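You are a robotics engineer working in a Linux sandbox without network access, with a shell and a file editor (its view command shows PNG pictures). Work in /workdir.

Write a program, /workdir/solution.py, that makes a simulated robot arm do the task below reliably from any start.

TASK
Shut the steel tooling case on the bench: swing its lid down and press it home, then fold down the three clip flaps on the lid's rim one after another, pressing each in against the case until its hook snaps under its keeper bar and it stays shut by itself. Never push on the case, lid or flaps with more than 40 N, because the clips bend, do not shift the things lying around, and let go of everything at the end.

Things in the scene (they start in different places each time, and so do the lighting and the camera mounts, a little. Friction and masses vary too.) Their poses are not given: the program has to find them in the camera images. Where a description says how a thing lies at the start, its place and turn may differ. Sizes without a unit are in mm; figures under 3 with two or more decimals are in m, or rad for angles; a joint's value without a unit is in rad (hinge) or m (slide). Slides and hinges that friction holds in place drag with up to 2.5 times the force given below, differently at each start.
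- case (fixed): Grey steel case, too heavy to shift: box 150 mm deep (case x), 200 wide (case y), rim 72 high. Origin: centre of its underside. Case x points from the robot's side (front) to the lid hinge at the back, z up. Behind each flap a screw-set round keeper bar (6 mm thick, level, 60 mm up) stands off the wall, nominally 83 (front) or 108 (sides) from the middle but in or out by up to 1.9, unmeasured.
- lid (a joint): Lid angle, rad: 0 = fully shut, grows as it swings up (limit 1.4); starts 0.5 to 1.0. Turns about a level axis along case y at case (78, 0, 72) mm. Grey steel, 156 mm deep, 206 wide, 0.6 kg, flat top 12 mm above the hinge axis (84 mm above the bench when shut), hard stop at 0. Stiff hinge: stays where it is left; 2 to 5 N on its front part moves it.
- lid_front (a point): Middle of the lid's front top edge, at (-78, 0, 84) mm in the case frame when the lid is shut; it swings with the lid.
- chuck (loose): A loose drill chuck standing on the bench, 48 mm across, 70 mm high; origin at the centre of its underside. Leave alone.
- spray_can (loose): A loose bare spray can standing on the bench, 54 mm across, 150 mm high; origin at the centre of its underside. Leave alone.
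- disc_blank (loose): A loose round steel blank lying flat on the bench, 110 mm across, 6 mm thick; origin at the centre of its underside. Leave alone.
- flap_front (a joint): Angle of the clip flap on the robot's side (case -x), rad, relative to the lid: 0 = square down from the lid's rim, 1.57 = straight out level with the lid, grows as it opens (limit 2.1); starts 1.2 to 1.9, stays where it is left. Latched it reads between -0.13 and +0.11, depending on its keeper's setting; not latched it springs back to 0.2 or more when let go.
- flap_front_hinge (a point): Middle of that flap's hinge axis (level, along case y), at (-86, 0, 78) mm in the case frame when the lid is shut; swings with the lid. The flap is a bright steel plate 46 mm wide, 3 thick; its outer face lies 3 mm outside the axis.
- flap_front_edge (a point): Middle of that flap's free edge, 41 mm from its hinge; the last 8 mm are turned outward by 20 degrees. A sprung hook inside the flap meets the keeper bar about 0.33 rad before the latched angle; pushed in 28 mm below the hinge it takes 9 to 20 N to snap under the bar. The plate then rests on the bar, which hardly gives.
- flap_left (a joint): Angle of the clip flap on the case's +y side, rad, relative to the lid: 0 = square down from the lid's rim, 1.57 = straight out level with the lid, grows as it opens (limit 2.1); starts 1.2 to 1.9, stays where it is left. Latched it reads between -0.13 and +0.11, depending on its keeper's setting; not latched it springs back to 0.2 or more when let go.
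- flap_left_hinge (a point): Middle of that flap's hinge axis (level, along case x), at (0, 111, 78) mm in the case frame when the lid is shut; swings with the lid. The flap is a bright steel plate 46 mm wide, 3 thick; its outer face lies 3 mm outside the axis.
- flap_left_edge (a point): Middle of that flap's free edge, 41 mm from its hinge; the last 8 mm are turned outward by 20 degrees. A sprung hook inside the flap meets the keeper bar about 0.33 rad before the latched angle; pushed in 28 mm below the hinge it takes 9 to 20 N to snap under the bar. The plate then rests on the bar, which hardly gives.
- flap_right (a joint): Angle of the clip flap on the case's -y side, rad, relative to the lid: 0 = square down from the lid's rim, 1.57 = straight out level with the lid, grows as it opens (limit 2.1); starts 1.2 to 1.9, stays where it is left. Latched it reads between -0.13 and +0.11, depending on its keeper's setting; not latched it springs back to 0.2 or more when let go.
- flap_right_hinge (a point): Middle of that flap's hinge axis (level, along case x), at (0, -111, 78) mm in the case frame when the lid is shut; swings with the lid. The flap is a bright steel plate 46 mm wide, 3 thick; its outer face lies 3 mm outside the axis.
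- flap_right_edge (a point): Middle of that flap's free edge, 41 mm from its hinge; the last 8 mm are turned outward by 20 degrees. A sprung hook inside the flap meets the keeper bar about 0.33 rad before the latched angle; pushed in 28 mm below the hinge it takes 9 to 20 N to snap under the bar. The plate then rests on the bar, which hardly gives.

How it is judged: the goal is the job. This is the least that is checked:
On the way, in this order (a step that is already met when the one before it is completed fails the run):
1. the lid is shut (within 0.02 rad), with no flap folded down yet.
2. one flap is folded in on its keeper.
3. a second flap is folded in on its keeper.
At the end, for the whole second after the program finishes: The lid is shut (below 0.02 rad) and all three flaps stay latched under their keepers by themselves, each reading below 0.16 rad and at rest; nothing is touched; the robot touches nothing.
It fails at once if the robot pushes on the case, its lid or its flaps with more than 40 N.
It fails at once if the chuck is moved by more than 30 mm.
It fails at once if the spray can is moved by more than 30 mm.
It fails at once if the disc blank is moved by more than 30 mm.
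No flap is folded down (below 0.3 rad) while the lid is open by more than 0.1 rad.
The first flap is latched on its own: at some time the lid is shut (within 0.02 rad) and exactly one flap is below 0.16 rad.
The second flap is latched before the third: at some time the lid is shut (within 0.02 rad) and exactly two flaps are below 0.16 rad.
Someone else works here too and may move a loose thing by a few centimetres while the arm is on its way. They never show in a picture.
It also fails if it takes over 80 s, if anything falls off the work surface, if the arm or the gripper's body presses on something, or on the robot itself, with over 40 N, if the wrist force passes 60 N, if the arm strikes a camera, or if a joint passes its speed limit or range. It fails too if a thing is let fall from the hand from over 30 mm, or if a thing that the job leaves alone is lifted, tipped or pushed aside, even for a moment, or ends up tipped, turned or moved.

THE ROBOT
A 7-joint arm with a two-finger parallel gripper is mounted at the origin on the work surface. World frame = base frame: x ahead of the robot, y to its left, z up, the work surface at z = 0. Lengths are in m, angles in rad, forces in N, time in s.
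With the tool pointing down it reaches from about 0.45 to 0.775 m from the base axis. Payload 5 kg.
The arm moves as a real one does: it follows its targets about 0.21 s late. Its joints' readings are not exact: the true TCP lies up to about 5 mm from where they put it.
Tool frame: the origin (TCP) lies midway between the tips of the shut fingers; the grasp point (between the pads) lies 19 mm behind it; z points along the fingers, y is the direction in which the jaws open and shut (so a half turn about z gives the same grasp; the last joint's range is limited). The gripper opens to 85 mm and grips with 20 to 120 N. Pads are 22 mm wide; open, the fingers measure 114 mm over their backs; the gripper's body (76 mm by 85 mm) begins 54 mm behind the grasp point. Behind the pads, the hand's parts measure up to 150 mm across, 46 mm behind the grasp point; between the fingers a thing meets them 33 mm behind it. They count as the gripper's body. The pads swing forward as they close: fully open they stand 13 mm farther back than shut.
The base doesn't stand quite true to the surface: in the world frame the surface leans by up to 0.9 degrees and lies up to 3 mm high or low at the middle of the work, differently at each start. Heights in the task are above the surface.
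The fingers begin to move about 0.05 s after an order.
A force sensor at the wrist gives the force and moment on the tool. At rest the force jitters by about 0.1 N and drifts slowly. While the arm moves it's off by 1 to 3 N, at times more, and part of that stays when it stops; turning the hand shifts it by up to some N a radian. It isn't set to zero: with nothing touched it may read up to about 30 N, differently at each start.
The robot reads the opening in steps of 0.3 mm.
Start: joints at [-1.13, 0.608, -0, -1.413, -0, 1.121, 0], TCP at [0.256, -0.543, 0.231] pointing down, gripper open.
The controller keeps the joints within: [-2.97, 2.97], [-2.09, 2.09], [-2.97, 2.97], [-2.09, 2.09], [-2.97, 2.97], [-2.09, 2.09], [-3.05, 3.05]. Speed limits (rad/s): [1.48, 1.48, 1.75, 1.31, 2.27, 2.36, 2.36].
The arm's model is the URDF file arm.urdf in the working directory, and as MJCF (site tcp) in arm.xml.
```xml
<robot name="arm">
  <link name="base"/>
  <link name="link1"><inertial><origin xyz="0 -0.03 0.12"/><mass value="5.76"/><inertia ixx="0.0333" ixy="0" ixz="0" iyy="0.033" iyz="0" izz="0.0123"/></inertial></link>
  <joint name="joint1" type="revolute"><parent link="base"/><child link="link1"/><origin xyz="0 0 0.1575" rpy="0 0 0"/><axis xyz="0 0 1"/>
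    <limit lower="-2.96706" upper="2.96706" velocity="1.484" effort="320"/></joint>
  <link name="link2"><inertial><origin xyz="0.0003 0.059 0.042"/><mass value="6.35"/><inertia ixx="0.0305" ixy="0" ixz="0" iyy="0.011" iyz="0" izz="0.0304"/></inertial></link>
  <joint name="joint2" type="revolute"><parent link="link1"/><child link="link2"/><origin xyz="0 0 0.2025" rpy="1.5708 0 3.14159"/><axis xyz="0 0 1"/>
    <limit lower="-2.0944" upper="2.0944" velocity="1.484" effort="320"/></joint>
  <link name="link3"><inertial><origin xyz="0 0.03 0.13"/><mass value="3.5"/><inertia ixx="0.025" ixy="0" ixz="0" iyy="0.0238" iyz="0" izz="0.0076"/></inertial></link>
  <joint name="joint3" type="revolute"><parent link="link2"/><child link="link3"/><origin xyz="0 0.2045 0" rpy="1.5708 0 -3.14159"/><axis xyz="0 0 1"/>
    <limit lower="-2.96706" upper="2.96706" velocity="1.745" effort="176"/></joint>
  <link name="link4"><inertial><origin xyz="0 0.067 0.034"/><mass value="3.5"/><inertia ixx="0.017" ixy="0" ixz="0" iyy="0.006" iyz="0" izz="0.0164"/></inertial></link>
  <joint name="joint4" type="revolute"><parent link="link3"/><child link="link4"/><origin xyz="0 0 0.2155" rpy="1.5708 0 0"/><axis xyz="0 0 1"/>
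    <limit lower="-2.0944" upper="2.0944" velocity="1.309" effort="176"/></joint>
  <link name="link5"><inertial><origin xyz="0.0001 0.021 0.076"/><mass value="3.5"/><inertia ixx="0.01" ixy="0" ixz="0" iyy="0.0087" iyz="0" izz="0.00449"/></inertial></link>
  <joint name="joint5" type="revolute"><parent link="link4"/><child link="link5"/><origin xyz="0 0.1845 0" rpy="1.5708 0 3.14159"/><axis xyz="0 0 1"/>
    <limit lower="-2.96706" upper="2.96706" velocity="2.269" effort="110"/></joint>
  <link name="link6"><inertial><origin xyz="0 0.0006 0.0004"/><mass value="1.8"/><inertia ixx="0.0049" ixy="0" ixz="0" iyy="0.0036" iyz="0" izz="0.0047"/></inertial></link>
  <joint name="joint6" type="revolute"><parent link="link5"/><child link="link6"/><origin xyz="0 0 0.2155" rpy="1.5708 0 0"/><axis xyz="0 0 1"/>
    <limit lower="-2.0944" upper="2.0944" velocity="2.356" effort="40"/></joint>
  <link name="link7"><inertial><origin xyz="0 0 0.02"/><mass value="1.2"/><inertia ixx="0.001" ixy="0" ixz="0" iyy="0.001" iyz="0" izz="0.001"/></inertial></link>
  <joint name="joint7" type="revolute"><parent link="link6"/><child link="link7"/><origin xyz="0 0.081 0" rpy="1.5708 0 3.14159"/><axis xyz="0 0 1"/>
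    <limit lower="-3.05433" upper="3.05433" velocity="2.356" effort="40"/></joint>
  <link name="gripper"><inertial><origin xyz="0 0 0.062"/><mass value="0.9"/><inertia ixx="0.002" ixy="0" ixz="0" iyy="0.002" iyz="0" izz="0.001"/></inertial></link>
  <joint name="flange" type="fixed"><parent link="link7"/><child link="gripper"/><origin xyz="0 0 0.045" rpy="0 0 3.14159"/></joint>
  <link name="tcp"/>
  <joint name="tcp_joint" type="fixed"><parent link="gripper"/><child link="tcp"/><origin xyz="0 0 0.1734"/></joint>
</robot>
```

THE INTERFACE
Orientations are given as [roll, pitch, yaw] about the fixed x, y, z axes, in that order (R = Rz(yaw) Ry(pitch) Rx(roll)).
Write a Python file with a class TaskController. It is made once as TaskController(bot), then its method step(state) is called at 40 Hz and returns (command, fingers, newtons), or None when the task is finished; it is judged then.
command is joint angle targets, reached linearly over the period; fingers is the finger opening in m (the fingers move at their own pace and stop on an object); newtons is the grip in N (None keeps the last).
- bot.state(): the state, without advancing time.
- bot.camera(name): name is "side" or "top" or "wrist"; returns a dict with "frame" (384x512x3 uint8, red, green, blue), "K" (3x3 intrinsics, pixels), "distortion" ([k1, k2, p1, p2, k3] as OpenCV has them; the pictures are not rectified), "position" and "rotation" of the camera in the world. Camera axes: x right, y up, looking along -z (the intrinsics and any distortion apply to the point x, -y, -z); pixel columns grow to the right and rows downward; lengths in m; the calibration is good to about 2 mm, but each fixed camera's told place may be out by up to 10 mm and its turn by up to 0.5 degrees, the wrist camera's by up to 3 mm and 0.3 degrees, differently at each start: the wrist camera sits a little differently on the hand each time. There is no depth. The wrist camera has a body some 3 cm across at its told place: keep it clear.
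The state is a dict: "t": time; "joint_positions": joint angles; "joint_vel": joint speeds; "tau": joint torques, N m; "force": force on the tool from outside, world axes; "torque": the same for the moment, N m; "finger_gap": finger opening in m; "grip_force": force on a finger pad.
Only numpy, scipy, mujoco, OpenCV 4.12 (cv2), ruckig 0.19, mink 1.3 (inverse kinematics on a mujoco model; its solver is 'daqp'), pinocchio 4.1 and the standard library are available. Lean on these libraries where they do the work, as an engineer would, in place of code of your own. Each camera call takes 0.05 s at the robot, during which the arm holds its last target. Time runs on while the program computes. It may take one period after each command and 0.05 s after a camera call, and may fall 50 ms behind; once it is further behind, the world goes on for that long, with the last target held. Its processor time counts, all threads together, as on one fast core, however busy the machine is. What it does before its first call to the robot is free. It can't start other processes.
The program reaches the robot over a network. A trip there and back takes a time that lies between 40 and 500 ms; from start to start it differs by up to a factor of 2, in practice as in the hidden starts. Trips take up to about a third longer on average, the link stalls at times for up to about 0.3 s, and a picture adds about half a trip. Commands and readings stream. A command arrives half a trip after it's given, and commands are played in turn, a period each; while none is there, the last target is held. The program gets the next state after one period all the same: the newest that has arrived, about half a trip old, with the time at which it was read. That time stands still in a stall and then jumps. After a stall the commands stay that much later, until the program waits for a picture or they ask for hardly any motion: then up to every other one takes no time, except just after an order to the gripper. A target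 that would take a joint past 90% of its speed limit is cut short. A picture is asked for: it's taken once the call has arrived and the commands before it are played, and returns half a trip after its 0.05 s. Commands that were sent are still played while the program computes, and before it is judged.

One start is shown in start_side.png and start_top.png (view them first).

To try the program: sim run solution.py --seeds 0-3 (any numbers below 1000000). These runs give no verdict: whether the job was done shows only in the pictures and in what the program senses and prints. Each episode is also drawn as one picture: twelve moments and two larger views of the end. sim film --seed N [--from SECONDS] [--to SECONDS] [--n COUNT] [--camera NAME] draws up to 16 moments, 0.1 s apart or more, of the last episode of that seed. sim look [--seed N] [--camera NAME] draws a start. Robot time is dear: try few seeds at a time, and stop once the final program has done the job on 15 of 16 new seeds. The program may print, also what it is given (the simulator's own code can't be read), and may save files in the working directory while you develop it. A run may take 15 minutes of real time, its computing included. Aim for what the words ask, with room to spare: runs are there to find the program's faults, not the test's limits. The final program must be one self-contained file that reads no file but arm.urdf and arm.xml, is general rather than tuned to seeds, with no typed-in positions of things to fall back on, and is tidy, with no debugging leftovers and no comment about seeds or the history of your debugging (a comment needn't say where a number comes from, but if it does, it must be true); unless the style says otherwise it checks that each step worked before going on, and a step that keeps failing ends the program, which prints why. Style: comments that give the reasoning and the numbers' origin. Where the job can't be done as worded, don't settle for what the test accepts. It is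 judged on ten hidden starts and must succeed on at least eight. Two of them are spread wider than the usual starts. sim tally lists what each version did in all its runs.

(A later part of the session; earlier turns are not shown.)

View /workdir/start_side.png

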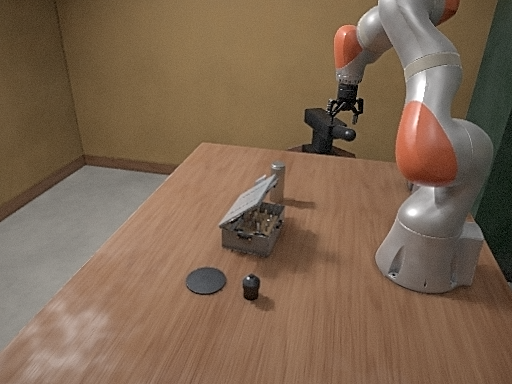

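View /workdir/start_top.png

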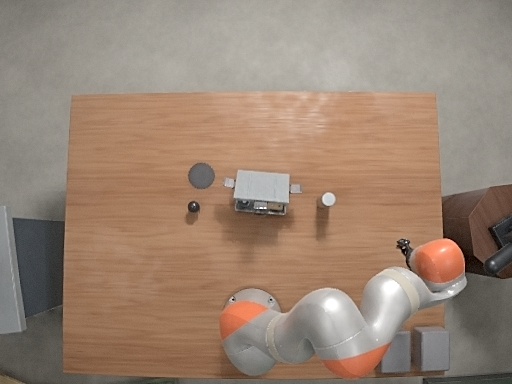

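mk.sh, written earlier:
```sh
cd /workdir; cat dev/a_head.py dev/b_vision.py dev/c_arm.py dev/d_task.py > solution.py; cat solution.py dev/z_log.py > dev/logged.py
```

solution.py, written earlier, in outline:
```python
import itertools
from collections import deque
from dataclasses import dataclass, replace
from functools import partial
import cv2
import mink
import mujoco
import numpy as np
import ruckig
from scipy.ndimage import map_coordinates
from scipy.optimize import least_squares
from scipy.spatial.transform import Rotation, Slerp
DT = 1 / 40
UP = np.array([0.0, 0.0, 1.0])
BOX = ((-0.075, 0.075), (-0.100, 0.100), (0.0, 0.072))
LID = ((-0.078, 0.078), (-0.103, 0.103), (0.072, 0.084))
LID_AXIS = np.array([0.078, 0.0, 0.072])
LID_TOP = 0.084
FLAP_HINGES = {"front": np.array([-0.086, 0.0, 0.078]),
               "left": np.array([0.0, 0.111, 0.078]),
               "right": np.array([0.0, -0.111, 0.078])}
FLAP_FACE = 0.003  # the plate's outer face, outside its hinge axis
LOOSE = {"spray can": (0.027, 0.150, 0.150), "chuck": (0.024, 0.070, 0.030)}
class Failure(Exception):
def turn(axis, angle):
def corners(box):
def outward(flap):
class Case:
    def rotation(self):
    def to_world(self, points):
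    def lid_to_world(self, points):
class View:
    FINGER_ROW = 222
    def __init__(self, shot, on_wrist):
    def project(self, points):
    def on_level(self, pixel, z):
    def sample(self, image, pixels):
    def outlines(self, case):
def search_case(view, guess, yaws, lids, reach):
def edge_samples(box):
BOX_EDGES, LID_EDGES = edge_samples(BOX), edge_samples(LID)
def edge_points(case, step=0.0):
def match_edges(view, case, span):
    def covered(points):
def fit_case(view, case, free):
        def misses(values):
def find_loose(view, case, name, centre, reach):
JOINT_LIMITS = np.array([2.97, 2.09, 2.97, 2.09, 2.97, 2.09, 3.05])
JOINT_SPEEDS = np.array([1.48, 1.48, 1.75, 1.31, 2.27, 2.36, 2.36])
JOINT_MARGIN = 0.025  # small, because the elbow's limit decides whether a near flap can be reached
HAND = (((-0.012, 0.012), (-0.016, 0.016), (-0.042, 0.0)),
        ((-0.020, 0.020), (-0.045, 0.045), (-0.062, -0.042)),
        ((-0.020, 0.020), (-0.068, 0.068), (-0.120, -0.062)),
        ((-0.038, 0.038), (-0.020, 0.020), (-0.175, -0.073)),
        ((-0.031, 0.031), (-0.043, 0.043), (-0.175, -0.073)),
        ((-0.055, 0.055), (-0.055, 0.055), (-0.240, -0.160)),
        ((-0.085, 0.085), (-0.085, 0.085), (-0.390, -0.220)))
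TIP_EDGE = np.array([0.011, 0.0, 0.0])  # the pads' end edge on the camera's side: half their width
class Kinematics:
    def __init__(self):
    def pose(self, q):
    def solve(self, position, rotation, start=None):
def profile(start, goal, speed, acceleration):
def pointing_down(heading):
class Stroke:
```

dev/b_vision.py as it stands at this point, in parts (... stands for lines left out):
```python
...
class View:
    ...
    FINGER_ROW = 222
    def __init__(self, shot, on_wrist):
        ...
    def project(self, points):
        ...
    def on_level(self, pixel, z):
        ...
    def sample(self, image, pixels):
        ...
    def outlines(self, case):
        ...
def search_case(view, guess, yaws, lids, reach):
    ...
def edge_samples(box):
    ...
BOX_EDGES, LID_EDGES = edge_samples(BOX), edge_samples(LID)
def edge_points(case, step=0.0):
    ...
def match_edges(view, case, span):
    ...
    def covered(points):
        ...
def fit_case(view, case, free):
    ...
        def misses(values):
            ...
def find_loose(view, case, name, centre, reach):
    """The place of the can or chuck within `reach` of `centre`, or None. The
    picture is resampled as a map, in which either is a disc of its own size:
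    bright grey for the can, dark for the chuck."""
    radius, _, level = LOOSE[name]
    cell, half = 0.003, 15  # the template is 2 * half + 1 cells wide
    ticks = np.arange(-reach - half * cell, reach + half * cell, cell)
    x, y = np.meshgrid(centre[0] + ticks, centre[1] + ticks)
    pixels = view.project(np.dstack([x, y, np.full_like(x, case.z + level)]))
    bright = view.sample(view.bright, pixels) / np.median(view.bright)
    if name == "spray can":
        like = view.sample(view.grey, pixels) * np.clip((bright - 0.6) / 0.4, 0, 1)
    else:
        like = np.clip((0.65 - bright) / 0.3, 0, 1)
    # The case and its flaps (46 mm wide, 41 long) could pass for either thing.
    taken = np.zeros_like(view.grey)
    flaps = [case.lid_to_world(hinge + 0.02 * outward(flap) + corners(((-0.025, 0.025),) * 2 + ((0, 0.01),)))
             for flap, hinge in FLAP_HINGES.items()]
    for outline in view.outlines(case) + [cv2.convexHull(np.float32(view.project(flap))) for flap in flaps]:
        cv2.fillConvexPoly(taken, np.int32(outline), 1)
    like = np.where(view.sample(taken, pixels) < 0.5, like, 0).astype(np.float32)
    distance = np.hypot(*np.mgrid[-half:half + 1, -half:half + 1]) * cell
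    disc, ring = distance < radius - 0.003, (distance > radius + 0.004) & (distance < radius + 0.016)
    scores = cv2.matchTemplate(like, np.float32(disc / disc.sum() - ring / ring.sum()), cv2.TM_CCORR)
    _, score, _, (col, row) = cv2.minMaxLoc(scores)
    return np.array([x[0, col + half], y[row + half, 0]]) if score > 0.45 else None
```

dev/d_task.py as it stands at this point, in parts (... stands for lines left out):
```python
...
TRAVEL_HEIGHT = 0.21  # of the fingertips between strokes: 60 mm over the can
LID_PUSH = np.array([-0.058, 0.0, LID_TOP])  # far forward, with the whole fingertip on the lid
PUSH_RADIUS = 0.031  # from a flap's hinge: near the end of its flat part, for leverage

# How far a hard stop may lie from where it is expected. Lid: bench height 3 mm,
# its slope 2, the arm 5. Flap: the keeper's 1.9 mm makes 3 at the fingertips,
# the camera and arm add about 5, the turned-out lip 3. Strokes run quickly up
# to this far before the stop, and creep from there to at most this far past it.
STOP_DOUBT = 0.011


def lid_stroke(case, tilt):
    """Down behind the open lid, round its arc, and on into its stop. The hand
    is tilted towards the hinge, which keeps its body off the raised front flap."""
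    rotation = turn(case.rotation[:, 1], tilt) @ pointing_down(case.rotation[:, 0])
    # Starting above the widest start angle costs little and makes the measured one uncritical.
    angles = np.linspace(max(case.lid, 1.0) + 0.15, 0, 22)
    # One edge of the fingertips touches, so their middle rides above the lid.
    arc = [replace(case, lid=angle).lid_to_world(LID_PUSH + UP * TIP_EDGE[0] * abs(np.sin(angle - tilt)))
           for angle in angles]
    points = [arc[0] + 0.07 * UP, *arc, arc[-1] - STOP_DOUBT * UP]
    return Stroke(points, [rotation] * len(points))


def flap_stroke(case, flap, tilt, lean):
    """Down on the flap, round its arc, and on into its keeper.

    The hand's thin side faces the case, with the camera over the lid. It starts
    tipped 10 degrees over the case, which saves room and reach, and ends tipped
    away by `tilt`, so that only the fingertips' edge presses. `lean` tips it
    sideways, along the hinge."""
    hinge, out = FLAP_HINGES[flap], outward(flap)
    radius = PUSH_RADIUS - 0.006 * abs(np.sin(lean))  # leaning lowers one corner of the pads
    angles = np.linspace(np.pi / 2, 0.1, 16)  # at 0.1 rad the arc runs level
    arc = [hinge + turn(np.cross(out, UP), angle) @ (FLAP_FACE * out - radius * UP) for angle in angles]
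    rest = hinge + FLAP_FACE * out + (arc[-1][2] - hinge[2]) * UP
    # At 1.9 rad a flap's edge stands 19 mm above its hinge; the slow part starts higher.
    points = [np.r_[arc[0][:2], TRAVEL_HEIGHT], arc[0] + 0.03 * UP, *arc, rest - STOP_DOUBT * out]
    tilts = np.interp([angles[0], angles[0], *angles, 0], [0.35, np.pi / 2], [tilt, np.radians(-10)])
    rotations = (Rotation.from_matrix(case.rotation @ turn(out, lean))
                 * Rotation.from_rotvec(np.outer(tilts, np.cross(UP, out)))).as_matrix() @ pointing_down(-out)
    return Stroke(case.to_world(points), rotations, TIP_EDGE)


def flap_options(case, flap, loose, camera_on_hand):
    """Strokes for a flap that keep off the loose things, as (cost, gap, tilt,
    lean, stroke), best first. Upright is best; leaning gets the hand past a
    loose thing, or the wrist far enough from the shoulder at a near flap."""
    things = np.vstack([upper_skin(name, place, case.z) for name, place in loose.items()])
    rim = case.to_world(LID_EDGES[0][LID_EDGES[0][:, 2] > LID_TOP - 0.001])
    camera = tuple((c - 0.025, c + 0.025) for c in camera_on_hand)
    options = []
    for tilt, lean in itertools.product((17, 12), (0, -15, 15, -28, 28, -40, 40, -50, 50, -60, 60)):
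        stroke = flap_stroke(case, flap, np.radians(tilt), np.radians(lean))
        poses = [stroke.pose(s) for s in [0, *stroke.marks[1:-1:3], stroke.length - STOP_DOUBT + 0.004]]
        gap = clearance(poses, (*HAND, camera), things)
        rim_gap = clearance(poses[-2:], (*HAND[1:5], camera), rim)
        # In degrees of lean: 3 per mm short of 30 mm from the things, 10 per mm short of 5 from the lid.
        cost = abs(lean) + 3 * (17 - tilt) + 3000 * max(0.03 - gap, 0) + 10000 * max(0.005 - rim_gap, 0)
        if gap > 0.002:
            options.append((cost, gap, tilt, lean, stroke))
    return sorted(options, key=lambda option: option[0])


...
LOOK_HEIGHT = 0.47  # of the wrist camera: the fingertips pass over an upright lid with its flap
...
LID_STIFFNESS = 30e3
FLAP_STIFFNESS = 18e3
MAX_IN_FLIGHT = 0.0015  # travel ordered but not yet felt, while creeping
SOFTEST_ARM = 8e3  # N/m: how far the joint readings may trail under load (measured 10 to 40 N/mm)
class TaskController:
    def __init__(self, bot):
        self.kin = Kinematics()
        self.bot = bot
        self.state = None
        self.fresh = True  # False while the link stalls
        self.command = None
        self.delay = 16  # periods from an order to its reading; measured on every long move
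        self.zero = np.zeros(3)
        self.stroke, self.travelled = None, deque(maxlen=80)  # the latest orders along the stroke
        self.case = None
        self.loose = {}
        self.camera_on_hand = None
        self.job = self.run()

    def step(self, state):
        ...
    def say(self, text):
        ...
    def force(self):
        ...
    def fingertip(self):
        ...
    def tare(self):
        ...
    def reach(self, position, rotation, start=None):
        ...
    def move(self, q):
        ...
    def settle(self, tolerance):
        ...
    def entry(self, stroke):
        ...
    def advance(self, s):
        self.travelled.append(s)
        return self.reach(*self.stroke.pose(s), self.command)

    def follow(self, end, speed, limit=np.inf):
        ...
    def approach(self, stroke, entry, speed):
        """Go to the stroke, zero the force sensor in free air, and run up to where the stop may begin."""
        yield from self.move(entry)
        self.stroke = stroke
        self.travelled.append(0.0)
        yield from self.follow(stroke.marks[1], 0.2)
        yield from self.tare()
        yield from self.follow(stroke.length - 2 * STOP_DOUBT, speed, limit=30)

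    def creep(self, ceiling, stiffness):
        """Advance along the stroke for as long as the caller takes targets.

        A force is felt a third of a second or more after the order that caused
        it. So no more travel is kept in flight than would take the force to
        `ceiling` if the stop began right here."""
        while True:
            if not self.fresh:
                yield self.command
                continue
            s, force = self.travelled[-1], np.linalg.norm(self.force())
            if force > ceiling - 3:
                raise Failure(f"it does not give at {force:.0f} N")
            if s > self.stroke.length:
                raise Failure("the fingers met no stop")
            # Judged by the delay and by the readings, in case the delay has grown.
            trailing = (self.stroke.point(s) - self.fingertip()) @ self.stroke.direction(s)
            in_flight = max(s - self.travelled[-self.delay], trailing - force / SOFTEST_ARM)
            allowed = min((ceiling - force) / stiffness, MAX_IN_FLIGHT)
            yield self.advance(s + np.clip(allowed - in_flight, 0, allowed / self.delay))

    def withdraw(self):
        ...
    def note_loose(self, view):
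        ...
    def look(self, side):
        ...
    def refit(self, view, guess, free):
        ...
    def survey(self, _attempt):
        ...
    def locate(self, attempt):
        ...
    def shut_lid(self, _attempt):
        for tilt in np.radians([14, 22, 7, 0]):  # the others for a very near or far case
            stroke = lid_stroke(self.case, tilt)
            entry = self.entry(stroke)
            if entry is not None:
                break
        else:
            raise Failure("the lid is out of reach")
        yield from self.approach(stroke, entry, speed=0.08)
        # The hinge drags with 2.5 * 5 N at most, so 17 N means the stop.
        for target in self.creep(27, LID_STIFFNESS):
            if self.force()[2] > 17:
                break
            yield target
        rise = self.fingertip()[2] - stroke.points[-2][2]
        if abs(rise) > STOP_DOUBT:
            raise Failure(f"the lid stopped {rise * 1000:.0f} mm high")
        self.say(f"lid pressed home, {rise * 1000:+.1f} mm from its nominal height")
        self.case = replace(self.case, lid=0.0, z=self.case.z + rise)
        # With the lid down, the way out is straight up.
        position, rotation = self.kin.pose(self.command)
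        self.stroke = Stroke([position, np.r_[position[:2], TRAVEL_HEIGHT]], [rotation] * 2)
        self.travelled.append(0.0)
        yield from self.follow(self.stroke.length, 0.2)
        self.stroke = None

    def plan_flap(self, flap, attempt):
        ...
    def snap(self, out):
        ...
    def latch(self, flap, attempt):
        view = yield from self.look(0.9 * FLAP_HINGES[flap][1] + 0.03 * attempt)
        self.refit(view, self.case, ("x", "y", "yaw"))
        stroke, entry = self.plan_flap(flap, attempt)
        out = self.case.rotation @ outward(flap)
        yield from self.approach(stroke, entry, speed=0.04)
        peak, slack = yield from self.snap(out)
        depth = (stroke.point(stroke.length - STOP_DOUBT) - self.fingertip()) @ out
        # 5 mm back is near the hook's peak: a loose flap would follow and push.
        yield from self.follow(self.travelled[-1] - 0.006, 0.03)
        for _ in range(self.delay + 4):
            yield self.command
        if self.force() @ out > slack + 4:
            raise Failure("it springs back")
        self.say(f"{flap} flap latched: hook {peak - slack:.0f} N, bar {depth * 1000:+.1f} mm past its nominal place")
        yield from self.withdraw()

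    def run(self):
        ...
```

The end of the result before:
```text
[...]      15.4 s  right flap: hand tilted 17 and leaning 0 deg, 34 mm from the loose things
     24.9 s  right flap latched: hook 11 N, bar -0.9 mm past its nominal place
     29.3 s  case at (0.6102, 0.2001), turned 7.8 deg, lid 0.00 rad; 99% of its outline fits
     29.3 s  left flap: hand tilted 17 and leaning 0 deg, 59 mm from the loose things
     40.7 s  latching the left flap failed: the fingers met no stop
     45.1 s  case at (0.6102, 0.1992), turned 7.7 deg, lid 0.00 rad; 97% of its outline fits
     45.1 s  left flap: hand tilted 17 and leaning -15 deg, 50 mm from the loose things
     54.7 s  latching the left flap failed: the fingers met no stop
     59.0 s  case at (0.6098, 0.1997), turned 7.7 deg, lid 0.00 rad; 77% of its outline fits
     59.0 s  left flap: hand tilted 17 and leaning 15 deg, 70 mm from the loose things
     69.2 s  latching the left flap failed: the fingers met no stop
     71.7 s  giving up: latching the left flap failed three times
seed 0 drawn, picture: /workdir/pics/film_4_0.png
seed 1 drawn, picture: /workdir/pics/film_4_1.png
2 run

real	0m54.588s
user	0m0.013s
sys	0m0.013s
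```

```bash
cd /workdir; python dev/plot.py data/run_0.3601.pkl; cp m.png m1.png; python dev/plot.py data/run_0.3617.pkl
```

View /workdir/m1.png

View /workdir/m.png

View /workdir/pics/film_4_1.png

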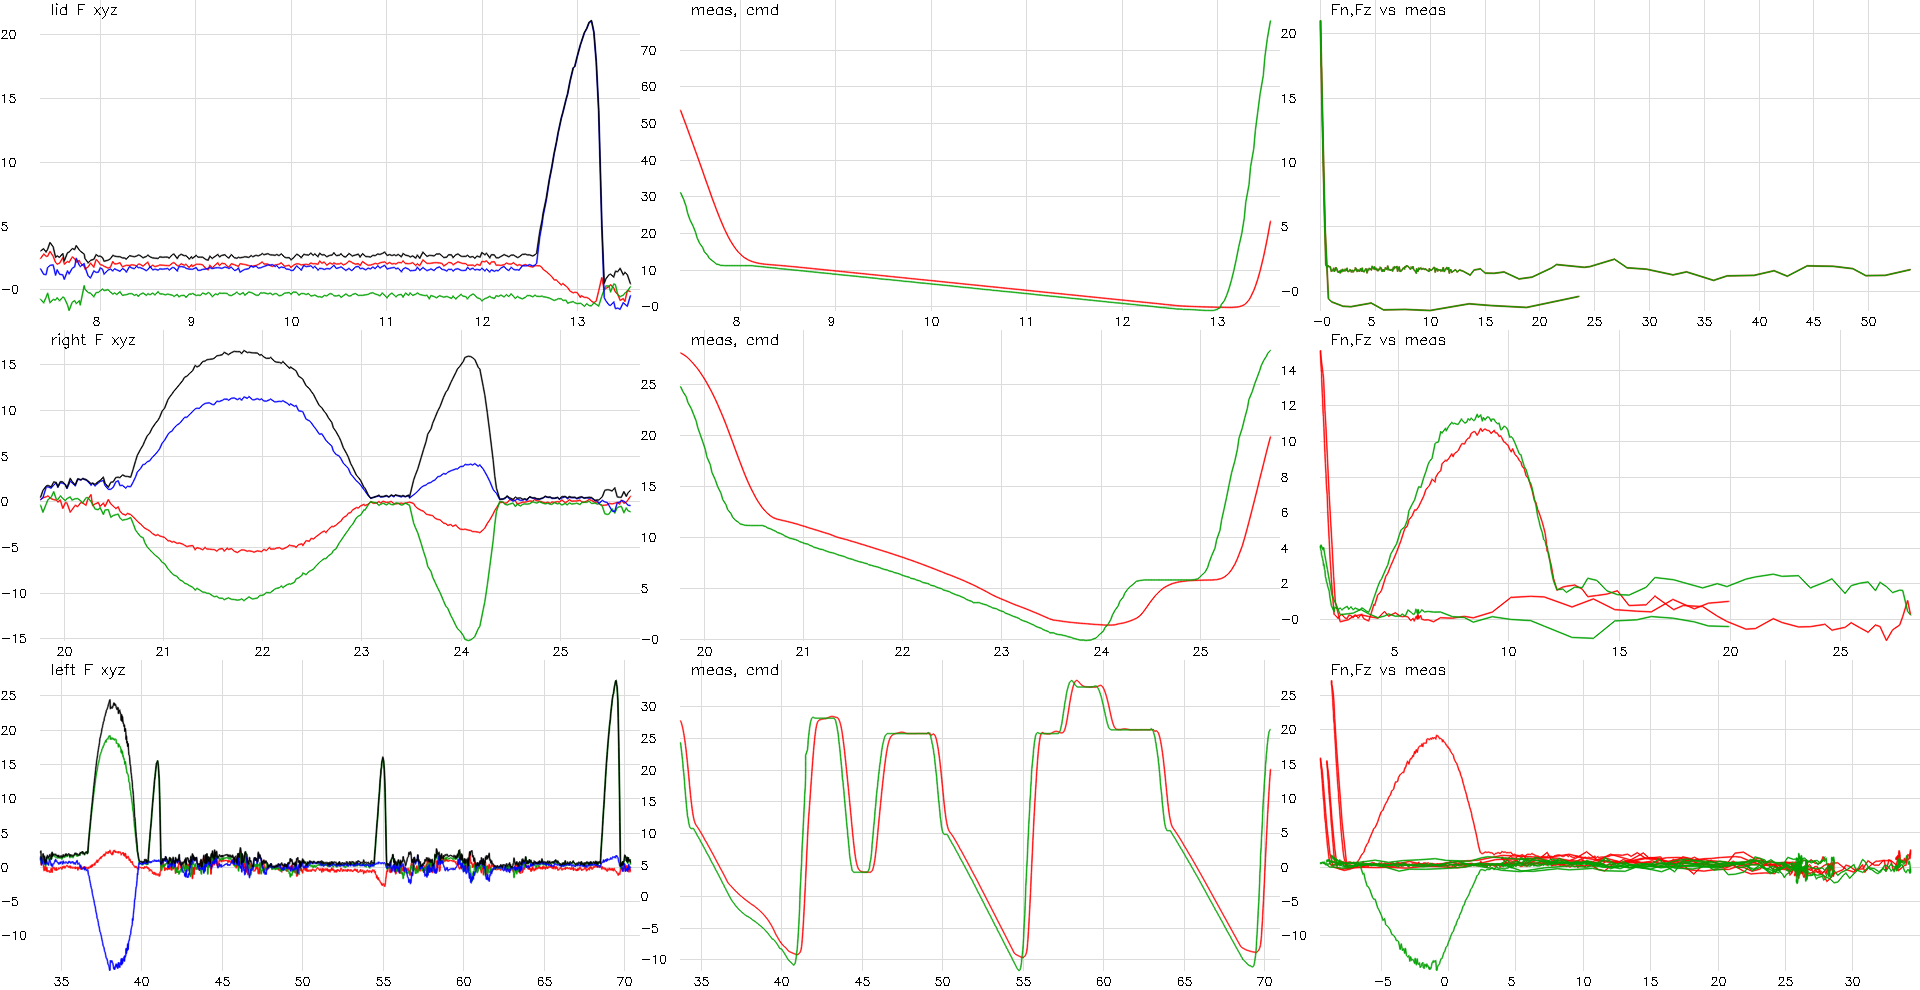

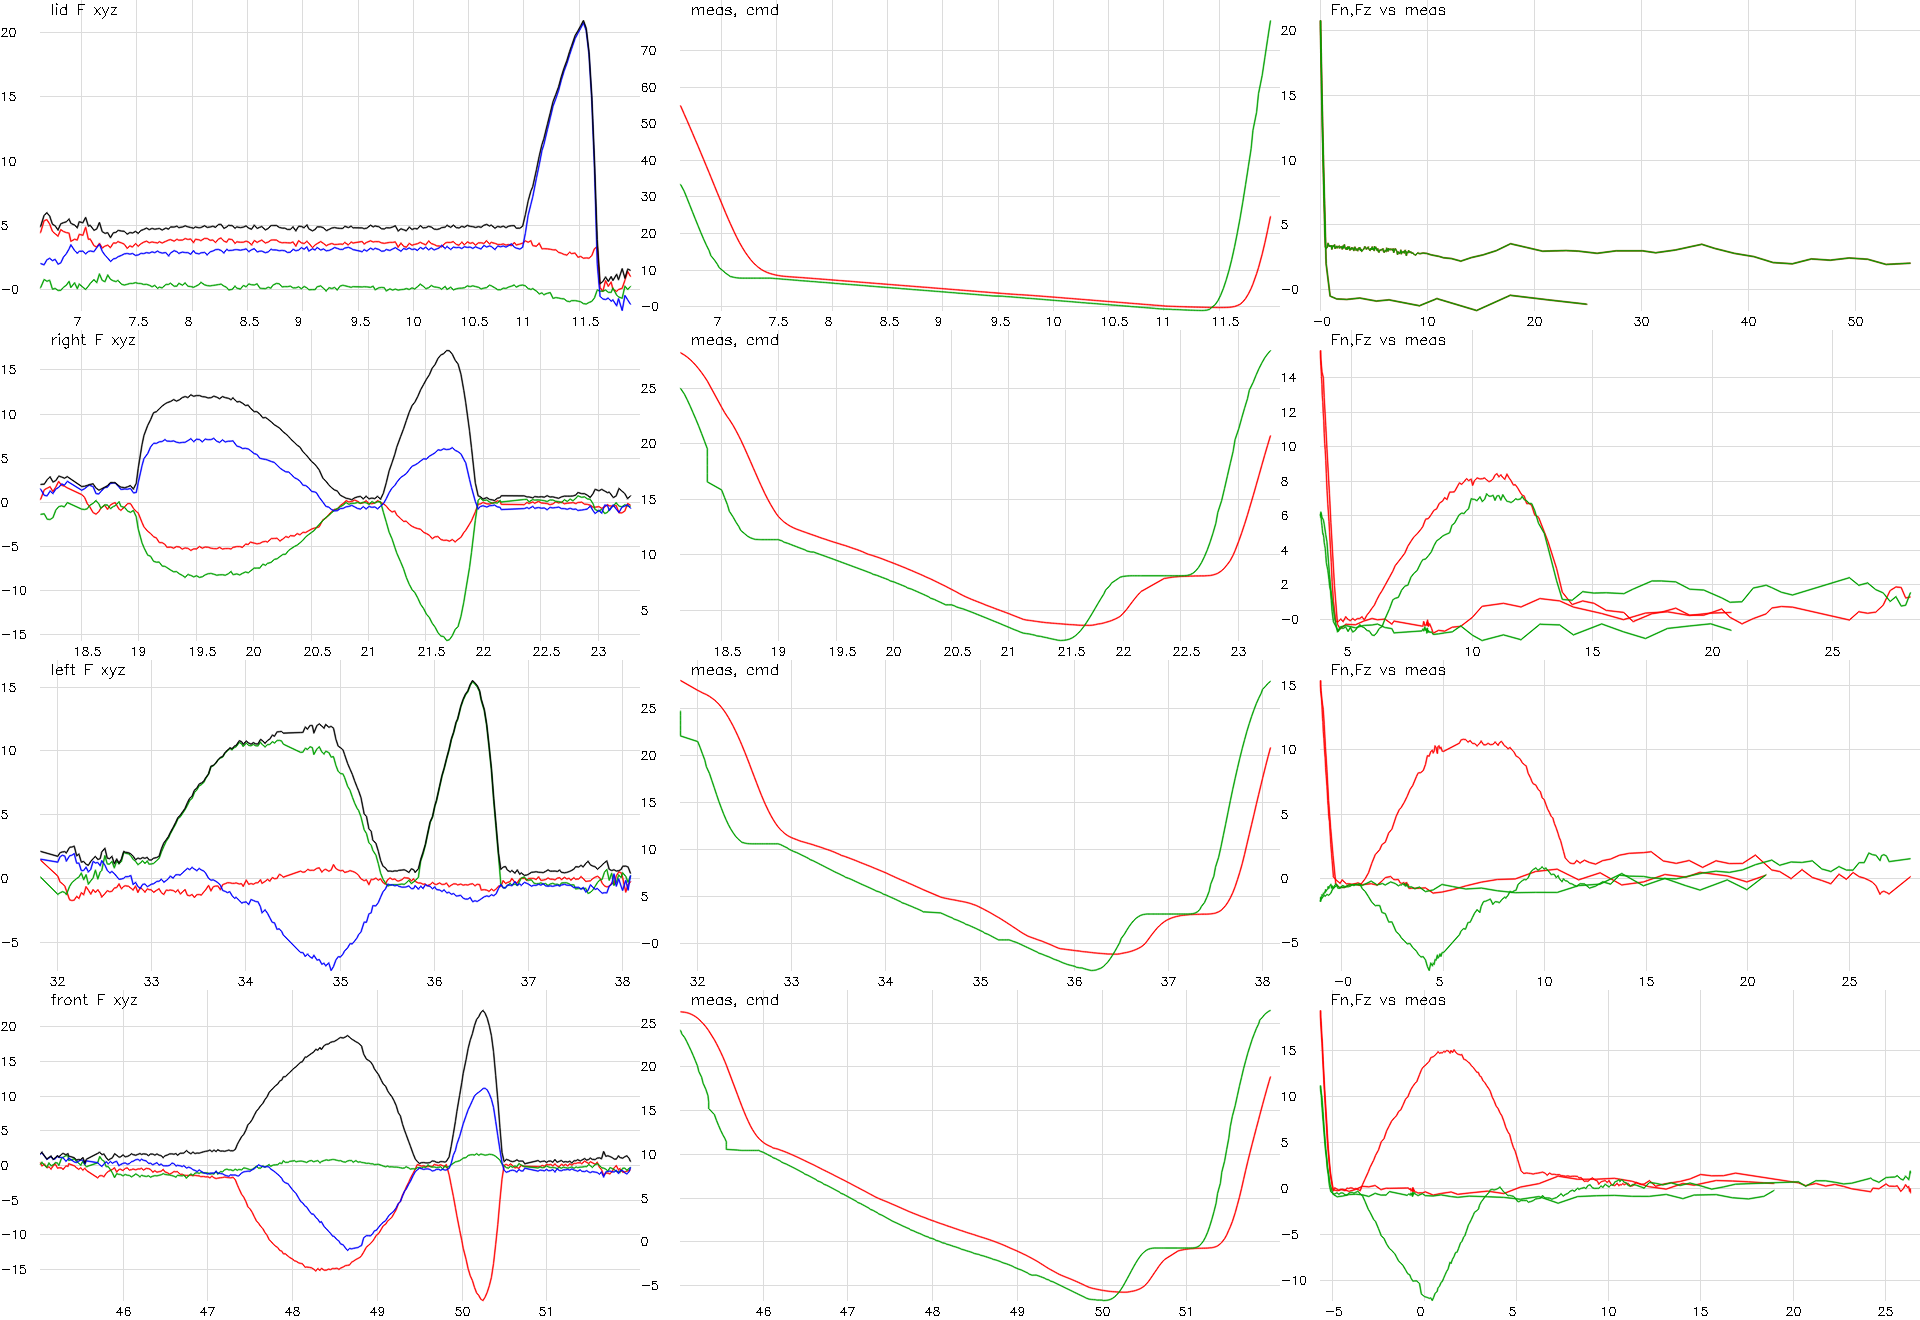

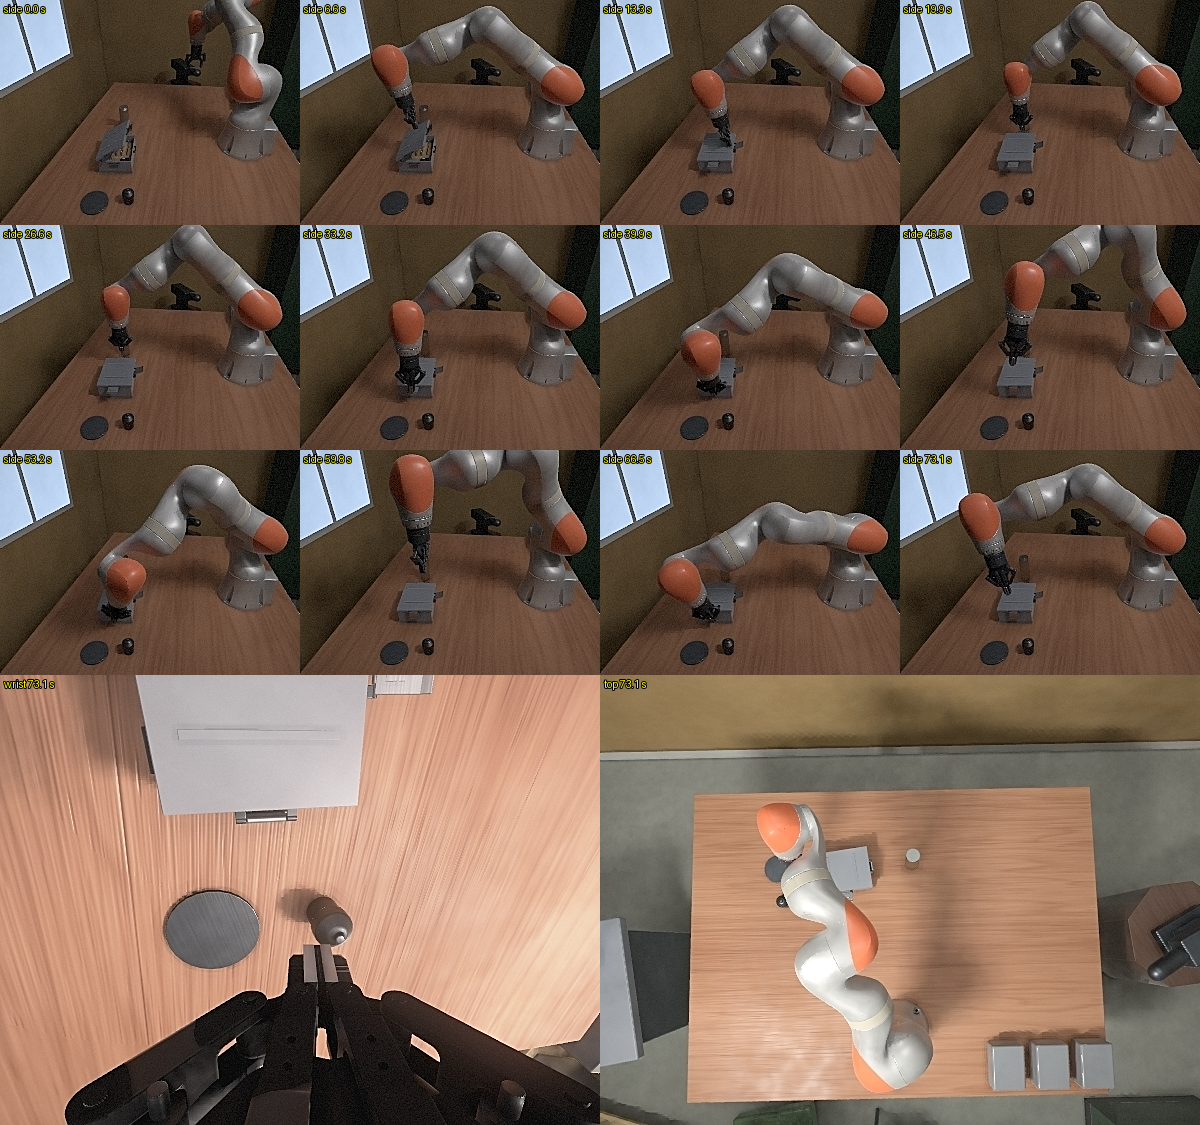

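```bash
cd /workdir; cat > dev/ov.py <<'E'
import sys,pickle; sys.path.insert(0,'.')
from solution import *
rows=[]
for fn in sys.argv[1:]:
    log,pics,said,_=pickle.load(open(fn,'rb')); T=TaskController(None); T.state={'t':0}; T.say=lambda t:None; row=[]
    for k,(n,c,t,case) in enumerate(pics[1:6]):
        v=View(c,n=='wrist'); old=dict(T.loose)
        if k==0: sh,T.case=search_case(v,Case(.6,0,0,0,.75),np.radians(np.arange(-54,55,6)),[.75],.36)
        else:
            g=Case(*case)
            if k==1: g=search_case(v,g,g.yaw+np.radians([-8,-4,0,4,8]),[.5,.65,.8,.95,1.1],.05)[1]
            T.case,sh=fit_case(v,g,('x','y','yaw','lid')[:4 if k==1 else 3])
        T.note_loose(v)
        im=cv2.undistort(c['frame'],v.K,np.array(c['distortion']))[:,:,::-1].copy()
        for o in v.outlines(T.case): cv2.polylines(im,[np.int32(o*16)],True,(0,255,0),1,cv2.LINE_AA,4)
        for nm,p in T.loose.items():
            r,h,l=LOOSE[nm]; a=np.linspace(0,6.28,30)
            cv2.polylines(im,[np.int32(v.project(np.c_[p[0]+r*np.cos(a),p[1]+r*np.sin(a),a*0+l+T.case.z])*16)],True,(0,0,255) if old.get(nm) is p else (255,0,0),1,cv2.LINE_AA,4)
        im=im[:230] if k else im[50:280]
        cv2.putText(im,'%s %.2f'%(fn[-10:-4],sh),(5,15),0,.5,(0,0,0)); row.append(im)
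        if k: print(fn[-10:-4],k,{nm:((np.r_[p,0]-T.case.to_world([0,0,0]))@T.case.rotation*1000)[:2].round().tolist() for nm,p in T.loose.items()})
    rows.append(np.hstack([r[:,90:-90] if i==0 else r[:,20:-20] for i,r in enumerate(row+[row[-1]*0]*(5-len(row)))]))
cv2.imwrite('m.png',np.vstack(rows))
E
python dev/ov.py data/run*
```

View /workdir/m.png

```text
0.3226 1 {'spray can': [-54.0, -271.0], 'chuck': [-57.0, 252.0]}
0.3226 2 {'spray can': [-56.0, -269.0], 'chuck': [-54.0, 248.0]}
0.3226 3 {'spray can': [-54.0, -270.0], 'chuck': [-62.0, 263.0]}
0.3226 4 {'spray can': [-54.0, -271.0], 'chuck': [-56.0, 249.0]}
0.3601 1 {'spray can': [3.0, -255.0], 'chuck': [-70.0, 238.0]}
0.3601 2 {'spray can': [3.0, -267.0], 'chuck': [-72.0, 232.0]}
0.3601 3 {'spray can': [4.0, -268.0], 'chuck': [-71.0, 246.0]}
0.3601 4 {'spray can': [5.0, -267.0], 'chuck': [-72.0, 247.0]}
0.3617 1 {'spray can': [-75.0, -273.0], 'chuck': [-54.0, 246.0]}
0.3617 2 {'spray can': [-76.0, -273.0], 'chuck': [-57.0, 240.0]}
0.3617 3 {'spray can': [-74.0, -274.0], 'chuck': [-56.0, 255.0]}
0.3617 4 {'spray can': [-76.0, -271.0], 'chuck': [-54.0, 243.0]}
```

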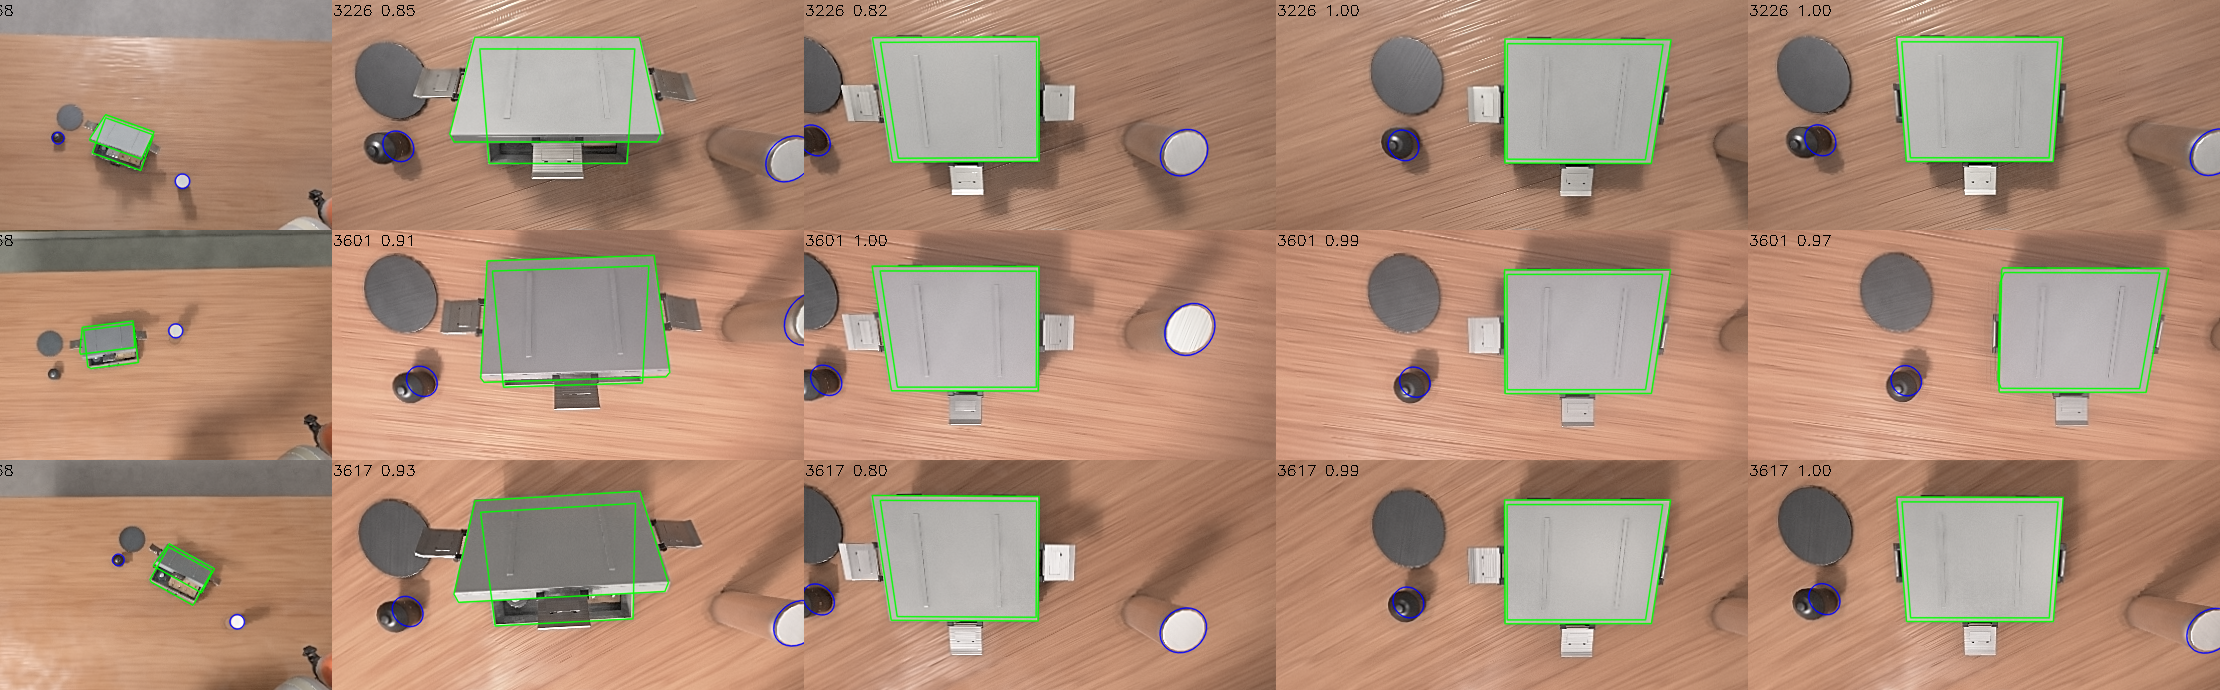

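```bash
cd /workdir; python - <<'E'
s=open('dev/b_vision.py').read()
s=s.replace('''    if name == "spray can":
        like = view.sample(view.grey, pixels) * np.clip((bright - 0.6) / 0.4, 0, 1)
    else:
        like = np.clip((0.65 - bright) / 0.3, 0, 1)
''','''    grey = view.sample(view.grey, pixels)
    if name == "spray can":
        like = grey * np.clip((bright - 0.6) / 0.4, 0, 1)
    else:  # darker than a shadow, or grey and darker than the wood
        like = np.maximum(np.clip((0.65 - bright) / 0.3, 0, 1), grey * np.clip((1 - bright) / 0.25, 0, 1))
''')
open('dev/b_vision.py','w').write(s)

s=open('dev/d_task.py').read()
def rep(a,b):
    global s
    assert s.count(a)==1,(a,s.count(a)); s=s.replace(a,b)
rep('''# to this far before the stop, and creep from there to at most this far past it.
STOP_DOUBT = 0.011
''','''# to this far before the stop, and creep from there.
STOP_DOUBT = 0.011
OVERTRAVEL = STOP_DOUBT + 0.007  # the targets must also lead the arm, which lags and yields
''')
rep("arc[-1] - STOP_DOUBT * UP","arc[-1] - OVERTRAVEL * UP")
rep("rest - STOP_DOUBT * out","rest - OVERTRAVEL * out")
rep("stroke.length - STOP_DOUBT + 0.004","stroke.length - OVERTRAVEL + 0.004")
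rep("stroke.length - 2 * STOP_DOUBT","stroke.length - OVERTRAVEL - STOP_DOUBT")
rep("stroke.point(stroke.length - STOP_DOUBT)","stroke.point(stroke.length - OVERTRAVEL)")
rep('''        self.case = None
''','''        self.give = np.zeros(3)  # how far the fingers have yielded off the stroke
        self.snapped = set()  # flaps whose hook has been felt to let go
        self.case = None
''')
rep('''        return self.reach(*self.stroke.pose(s), self.command)
''','''        position, rotation = self.stroke.pose(s)
        return self.reach(position + self.give, rotation, self.command)

    def begin(self, stroke):
        self.stroke, self.give = stroke, np.zeros(3)
        self.travelled.extend([0.0] * self.travelled.maxlen)
''')
rep('''        self.stroke = stroke
        self.travelled.append(0.0)
''','''        self.begin(stroke)
''')
rep('''        self.stroke = Stroke([position, np.r_[position[:2], TRAVEL_HEIGHT]], [rotation] * 2)
        self.travelled.append(0.0)
''','''        self.begin(Stroke([position, np.r_[position[:2], TRAVEL_HEIGHT]], [rotation] * 2))
''')
rep("(self.stroke.point(s) - self.fingertip()) @ self.stroke.direction(s)","(self.stroke.point(s) + self.give - self.fingertip()) @ self.stroke.direction(s)")
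a=s.index("    def snap("); b=s.index("    def latch")
s=s[:a]+'''    def yield_sideways(self, out):
        """The pads grip, so an arc a few mm off drags on the flap with 10 N or
        more and may lift the lid. Give way to force across the flap's normal,
        which points about 0.2 rad upward at the hook."""
        force = self.force()
        drag = force - (force @ out) * (out + 0.2 * UP)
        drag -= np.clip(drag, -1.5, 1.5)  # the sensor's own error
        if self.fresh:  # as much per delay as would relieve the drag, at most 3 mm in all
            self.give = np.clip(self.give + drag / (LID_STIFFNESS * self.delay), -0.003, 0.003)

    def press_over_hook(self, out):
        """Press until the force has fallen to half its peak."""
        peak = -np.inf
        # The hook takes 20 N at most; the pads' friction may make that 28 N in all.
        for target in self.creep(34, FLAP_STIFFNESS):
            push = self.force() @ out
            peak = max(peak, push)
            if peak - push > max(4.0, peak / 2):
                return peak
            self.yield_sideways(out)
            yield target

    def press_on_bar(self, out):
        """Press until the force has risen by 11 N. Returns the force before the
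        rise, and whether it was steep: by the joint readings the bar measures
        about 25 N/mm and the hook under 8."""
        slack, touched = np.inf, None
        for target in self.creep(25, FLAP_STIFFNESS):
            push = self.force() @ out
            slack = min(slack, push)
            if push < slack + 2:
                touched = self.fingertip()
            elif push > slack + 11:
                return slack, (touched - self.fingertip()) @ out < 0.001
            self.yield_sideways(out)
            yield target

'''+s[b:]
rep('''        peak, slack = yield from self.snap(out)
''','''        on_bar = False
        while not on_bar:
            if flap not in self.snapped:
                peak = yield from self.press_over_hook(out)
                self.snapped.add(flap)
                self.say(f"{flap} flap: hook passed at {peak:.0f} N")
            slack, on_bar = yield from self.press_on_bar(out)
            if not on_bar:  # a soft rise: the hook is still to come
                self.snapped.remove(flap)
''')
rep("latched: hook {peak - slack:.0f} N, bar","latched, its bar")
rep("        # 5 mm back is near the hook's peak","        # 6 mm back is near the hook's peak")
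open('dev/d_task.py','w').write(s)
E
sh dev/mk.sh; rm data/run_0.3601.pkl; time sim run dev/logged.py --seeds 1-4
```

```text
seed 1: ran (58.11 s)
  peaks (forces smoothed over 0.04 s; joint_speed as a share of its limit): {'wrist_N': 20.43, 'joint_speed': 0.7}
  printed:
      2.7 s  case at (0.6104, 0.1995), turned 7.7 deg, lid 0.56 rad; 91% of its outline fits
    data/run_0.3601.pkl
     12.9 s  lid pressed home, -0.5 mm from its nominal height
     15.4 s  case at (0.6122, 0.1994), turned 7.7 deg, lid 0.00 rad; 100% of its outline fits
     15.4 s  right flap: hand tilted 17 and leaning 0 deg, 34 mm from the loose things
     22.7 s  right flap: hook passed at 12 N
     24.7 s  right flap latched, its bar -1.0 mm past its nominal place
     29.1 s  case at (0.6102, 0.2001), turned 7.8 deg, lid 0.00 rad; 99% of its outline fits
     29.1 s  left flap: hand tilted 17 and leaning 0 deg, 63 mm from the loose things
     38.5 s  left flap: hook passed at 17 N
     40.8 s  left flap latched, its bar +9.5 mm past its nominal place
     45.3 s  case at (0.6110, 0.1996), turned 7.7 deg, lid 0.00 rad; 100% of its outline fits
     45.3 s  front flap: hand tilted 17 and leaning 15 deg, 151 mm from the loose things
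     52.3 s  front flap: hook passed at 10 N
     54.2 s  front flap latched, its bar +1.9 mm past its nominal place
     56.7 s  the case is shut and latched
seed 2: ran (62.3 s)
  peaks (forces smoothed over 0.04 s; joint_speed as a share of its limit): {'wrist_N': 21.18, 'joint_speed': 0.7}
  printed:
      2.5 s  case at (0.6115, -0.0630), turned -20.1 deg, lid 0.54 rad; 100% of its outline fits
    data/run_0.3491.pkl
     13.1 s  lid pressed home, -0.0 mm from its nominal height
     15.6 s  case at (0.6131, -0.0637), turned -20.2 deg, lid 0.00 rad; 100% of its outline fits
     15.6 s  right flap: hand tilted 17 and leaning 0 deg, 32 mm from the loose things
     24.2 s  right flap: hook passed at 12 N
     26.4 s  right flap latched, its bar +2.1 mm past its nominal place
     30.9 s  case at (0.6108, -0.0622), turned -20.2 deg, lid 0.00 rad; 100% of its outline fits
     30.9 s  left flap: hand tilted 17 and leaning 0 deg, 65 mm from the loose things
     39.1 s  left flap: hook passed at 11 N
     41.3 s  left flap latched, its bar +1.2 mm past its nominal place
     45.7 s  case at (0.6120, -0.0628), turned -20.2 deg, lid 0.00 rad; 95% of its outline fits
     45.7 s  front flap: hand tilted 17 and leaning 15 deg, 165 mm from the loose things
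     55.4 s  front flap: hook passed at 14 N
     58.2 s  front flap latched, its bar +4.7 mm past its nominal place
     60.9 s  the case is shut and latched
seed 3: ran (56.16 s)
  peaks (forces smoothed over 0.04 s; joint_speed as a share of its limit): {'wrist_N': 22.22, 'joint_speed': 0.76}
  printed:
      2.3 s  case at (0.6245, -0.0009), turned -3.9 deg, lid 0.52 rad; 89% of its outline fits
    data/run_0.3406.pkl
     12.6 s  lid pressed home, -0.2 mm from its nominal height
     15.2 s  case at (0.6257, -0.0015), turned -4.1 deg, lid 0.00 rad; 74% of its outline fits
     15.2 s  right flap: hand tilted 17 and leaning 0 deg, 26 mm from the loose things
     22.4 s  right flap: hook passed at 11 N
     24.3 s  right flap latched, its bar +0.1 mm past its nominal place
     28.7 s  case at (0.6230, -0.0009), turned -4.1 deg, lid 0.00 rad; 96% of its outline fits
     28.7 s  left flap: hand tilted 17 and leaning 0 deg, 72 mm from the loose things
     37.4 s  left flap: hook passed at 15 N
     39.8 s  left flap latched, its bar +6.3 mm past its nominal place
     44.1 s  case at (0.6242, -0.0007), turned -4.2 deg, lid 0.00 rad; 100% of its outline fits
     44.1 s  front flap: hand tilted 17 and leaning -15 deg, 113 mm from the loose things
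     50.5 s  front flap: hook passed at 9 N
     52.3 s  front flap latched, its bar +0.3 mm past its nominal place
     54.8 s  the case is shut and latched
seed 4: ran (55.2 s)
  peaks (forces smoothed over 0.04 s; joint_speed as a share of its limit): {'wrist_N': 22.78, 'joint_speed': 0.7}
  printed:
      2.6 s  case at (0.5652, 0.1039), turned -9.8 deg, lid 0.67 rad; 95% of its outline fits
    data/run_0.3558.pkl
     11.2 s  lid pressed home, +2.9 mm from its nominal height
     13.6 s  case at (0.5665, 0.1031), turned -10.1 deg, lid 0.00 rad; 100% of its outline fits
     13.6 s  right flap: hand tilted 12 and leaning -40 deg, 31 mm from the loose things
     21.1 s  right flap: hook passed at 11 N
     23.1 s  right flap latched, its bar +1.1 mm past its nominal place
     27.5 s  case at (0.5649, 0.1044), turned -10.0 deg, lid 0.00 rad; 99% of its outline fits
     27.5 s  left flap: hand tilted 17 and leaning 0 deg, 72 mm from the loose things
     36.0 s  left flap: hook passed at 15 N
     38.2 s  left flap latched, its bar +4.3 mm past its nominal place
     42.6 s  case at (0.5656, 0.1037), turned -10.0 deg, lid 0.00 rad; 100% of its outline fits
     42.6 s  front flap: hand tilted 17 and leaning 15 deg, 177 mm from the loose things
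     49.6 s  front flap: hook passed at 11 N
     51.4 s  front flap latched, its bar +2.6 mm past its nominal place
     53.8 s  the case is shut and latched
seed 1 drawn, picture: /workdir/pics/film_8_1.png
seed 2 drawn, picture: /workdir/pics/film_8_2.png
seed 3 drawn, picture: /workdir/pics/film_8_3.png
seed 4 drawn, picture: /workdir/pics/film_8_4.png
4 run

real	0m53.826s
user	0m0.031s
sys	0m0.000s
```

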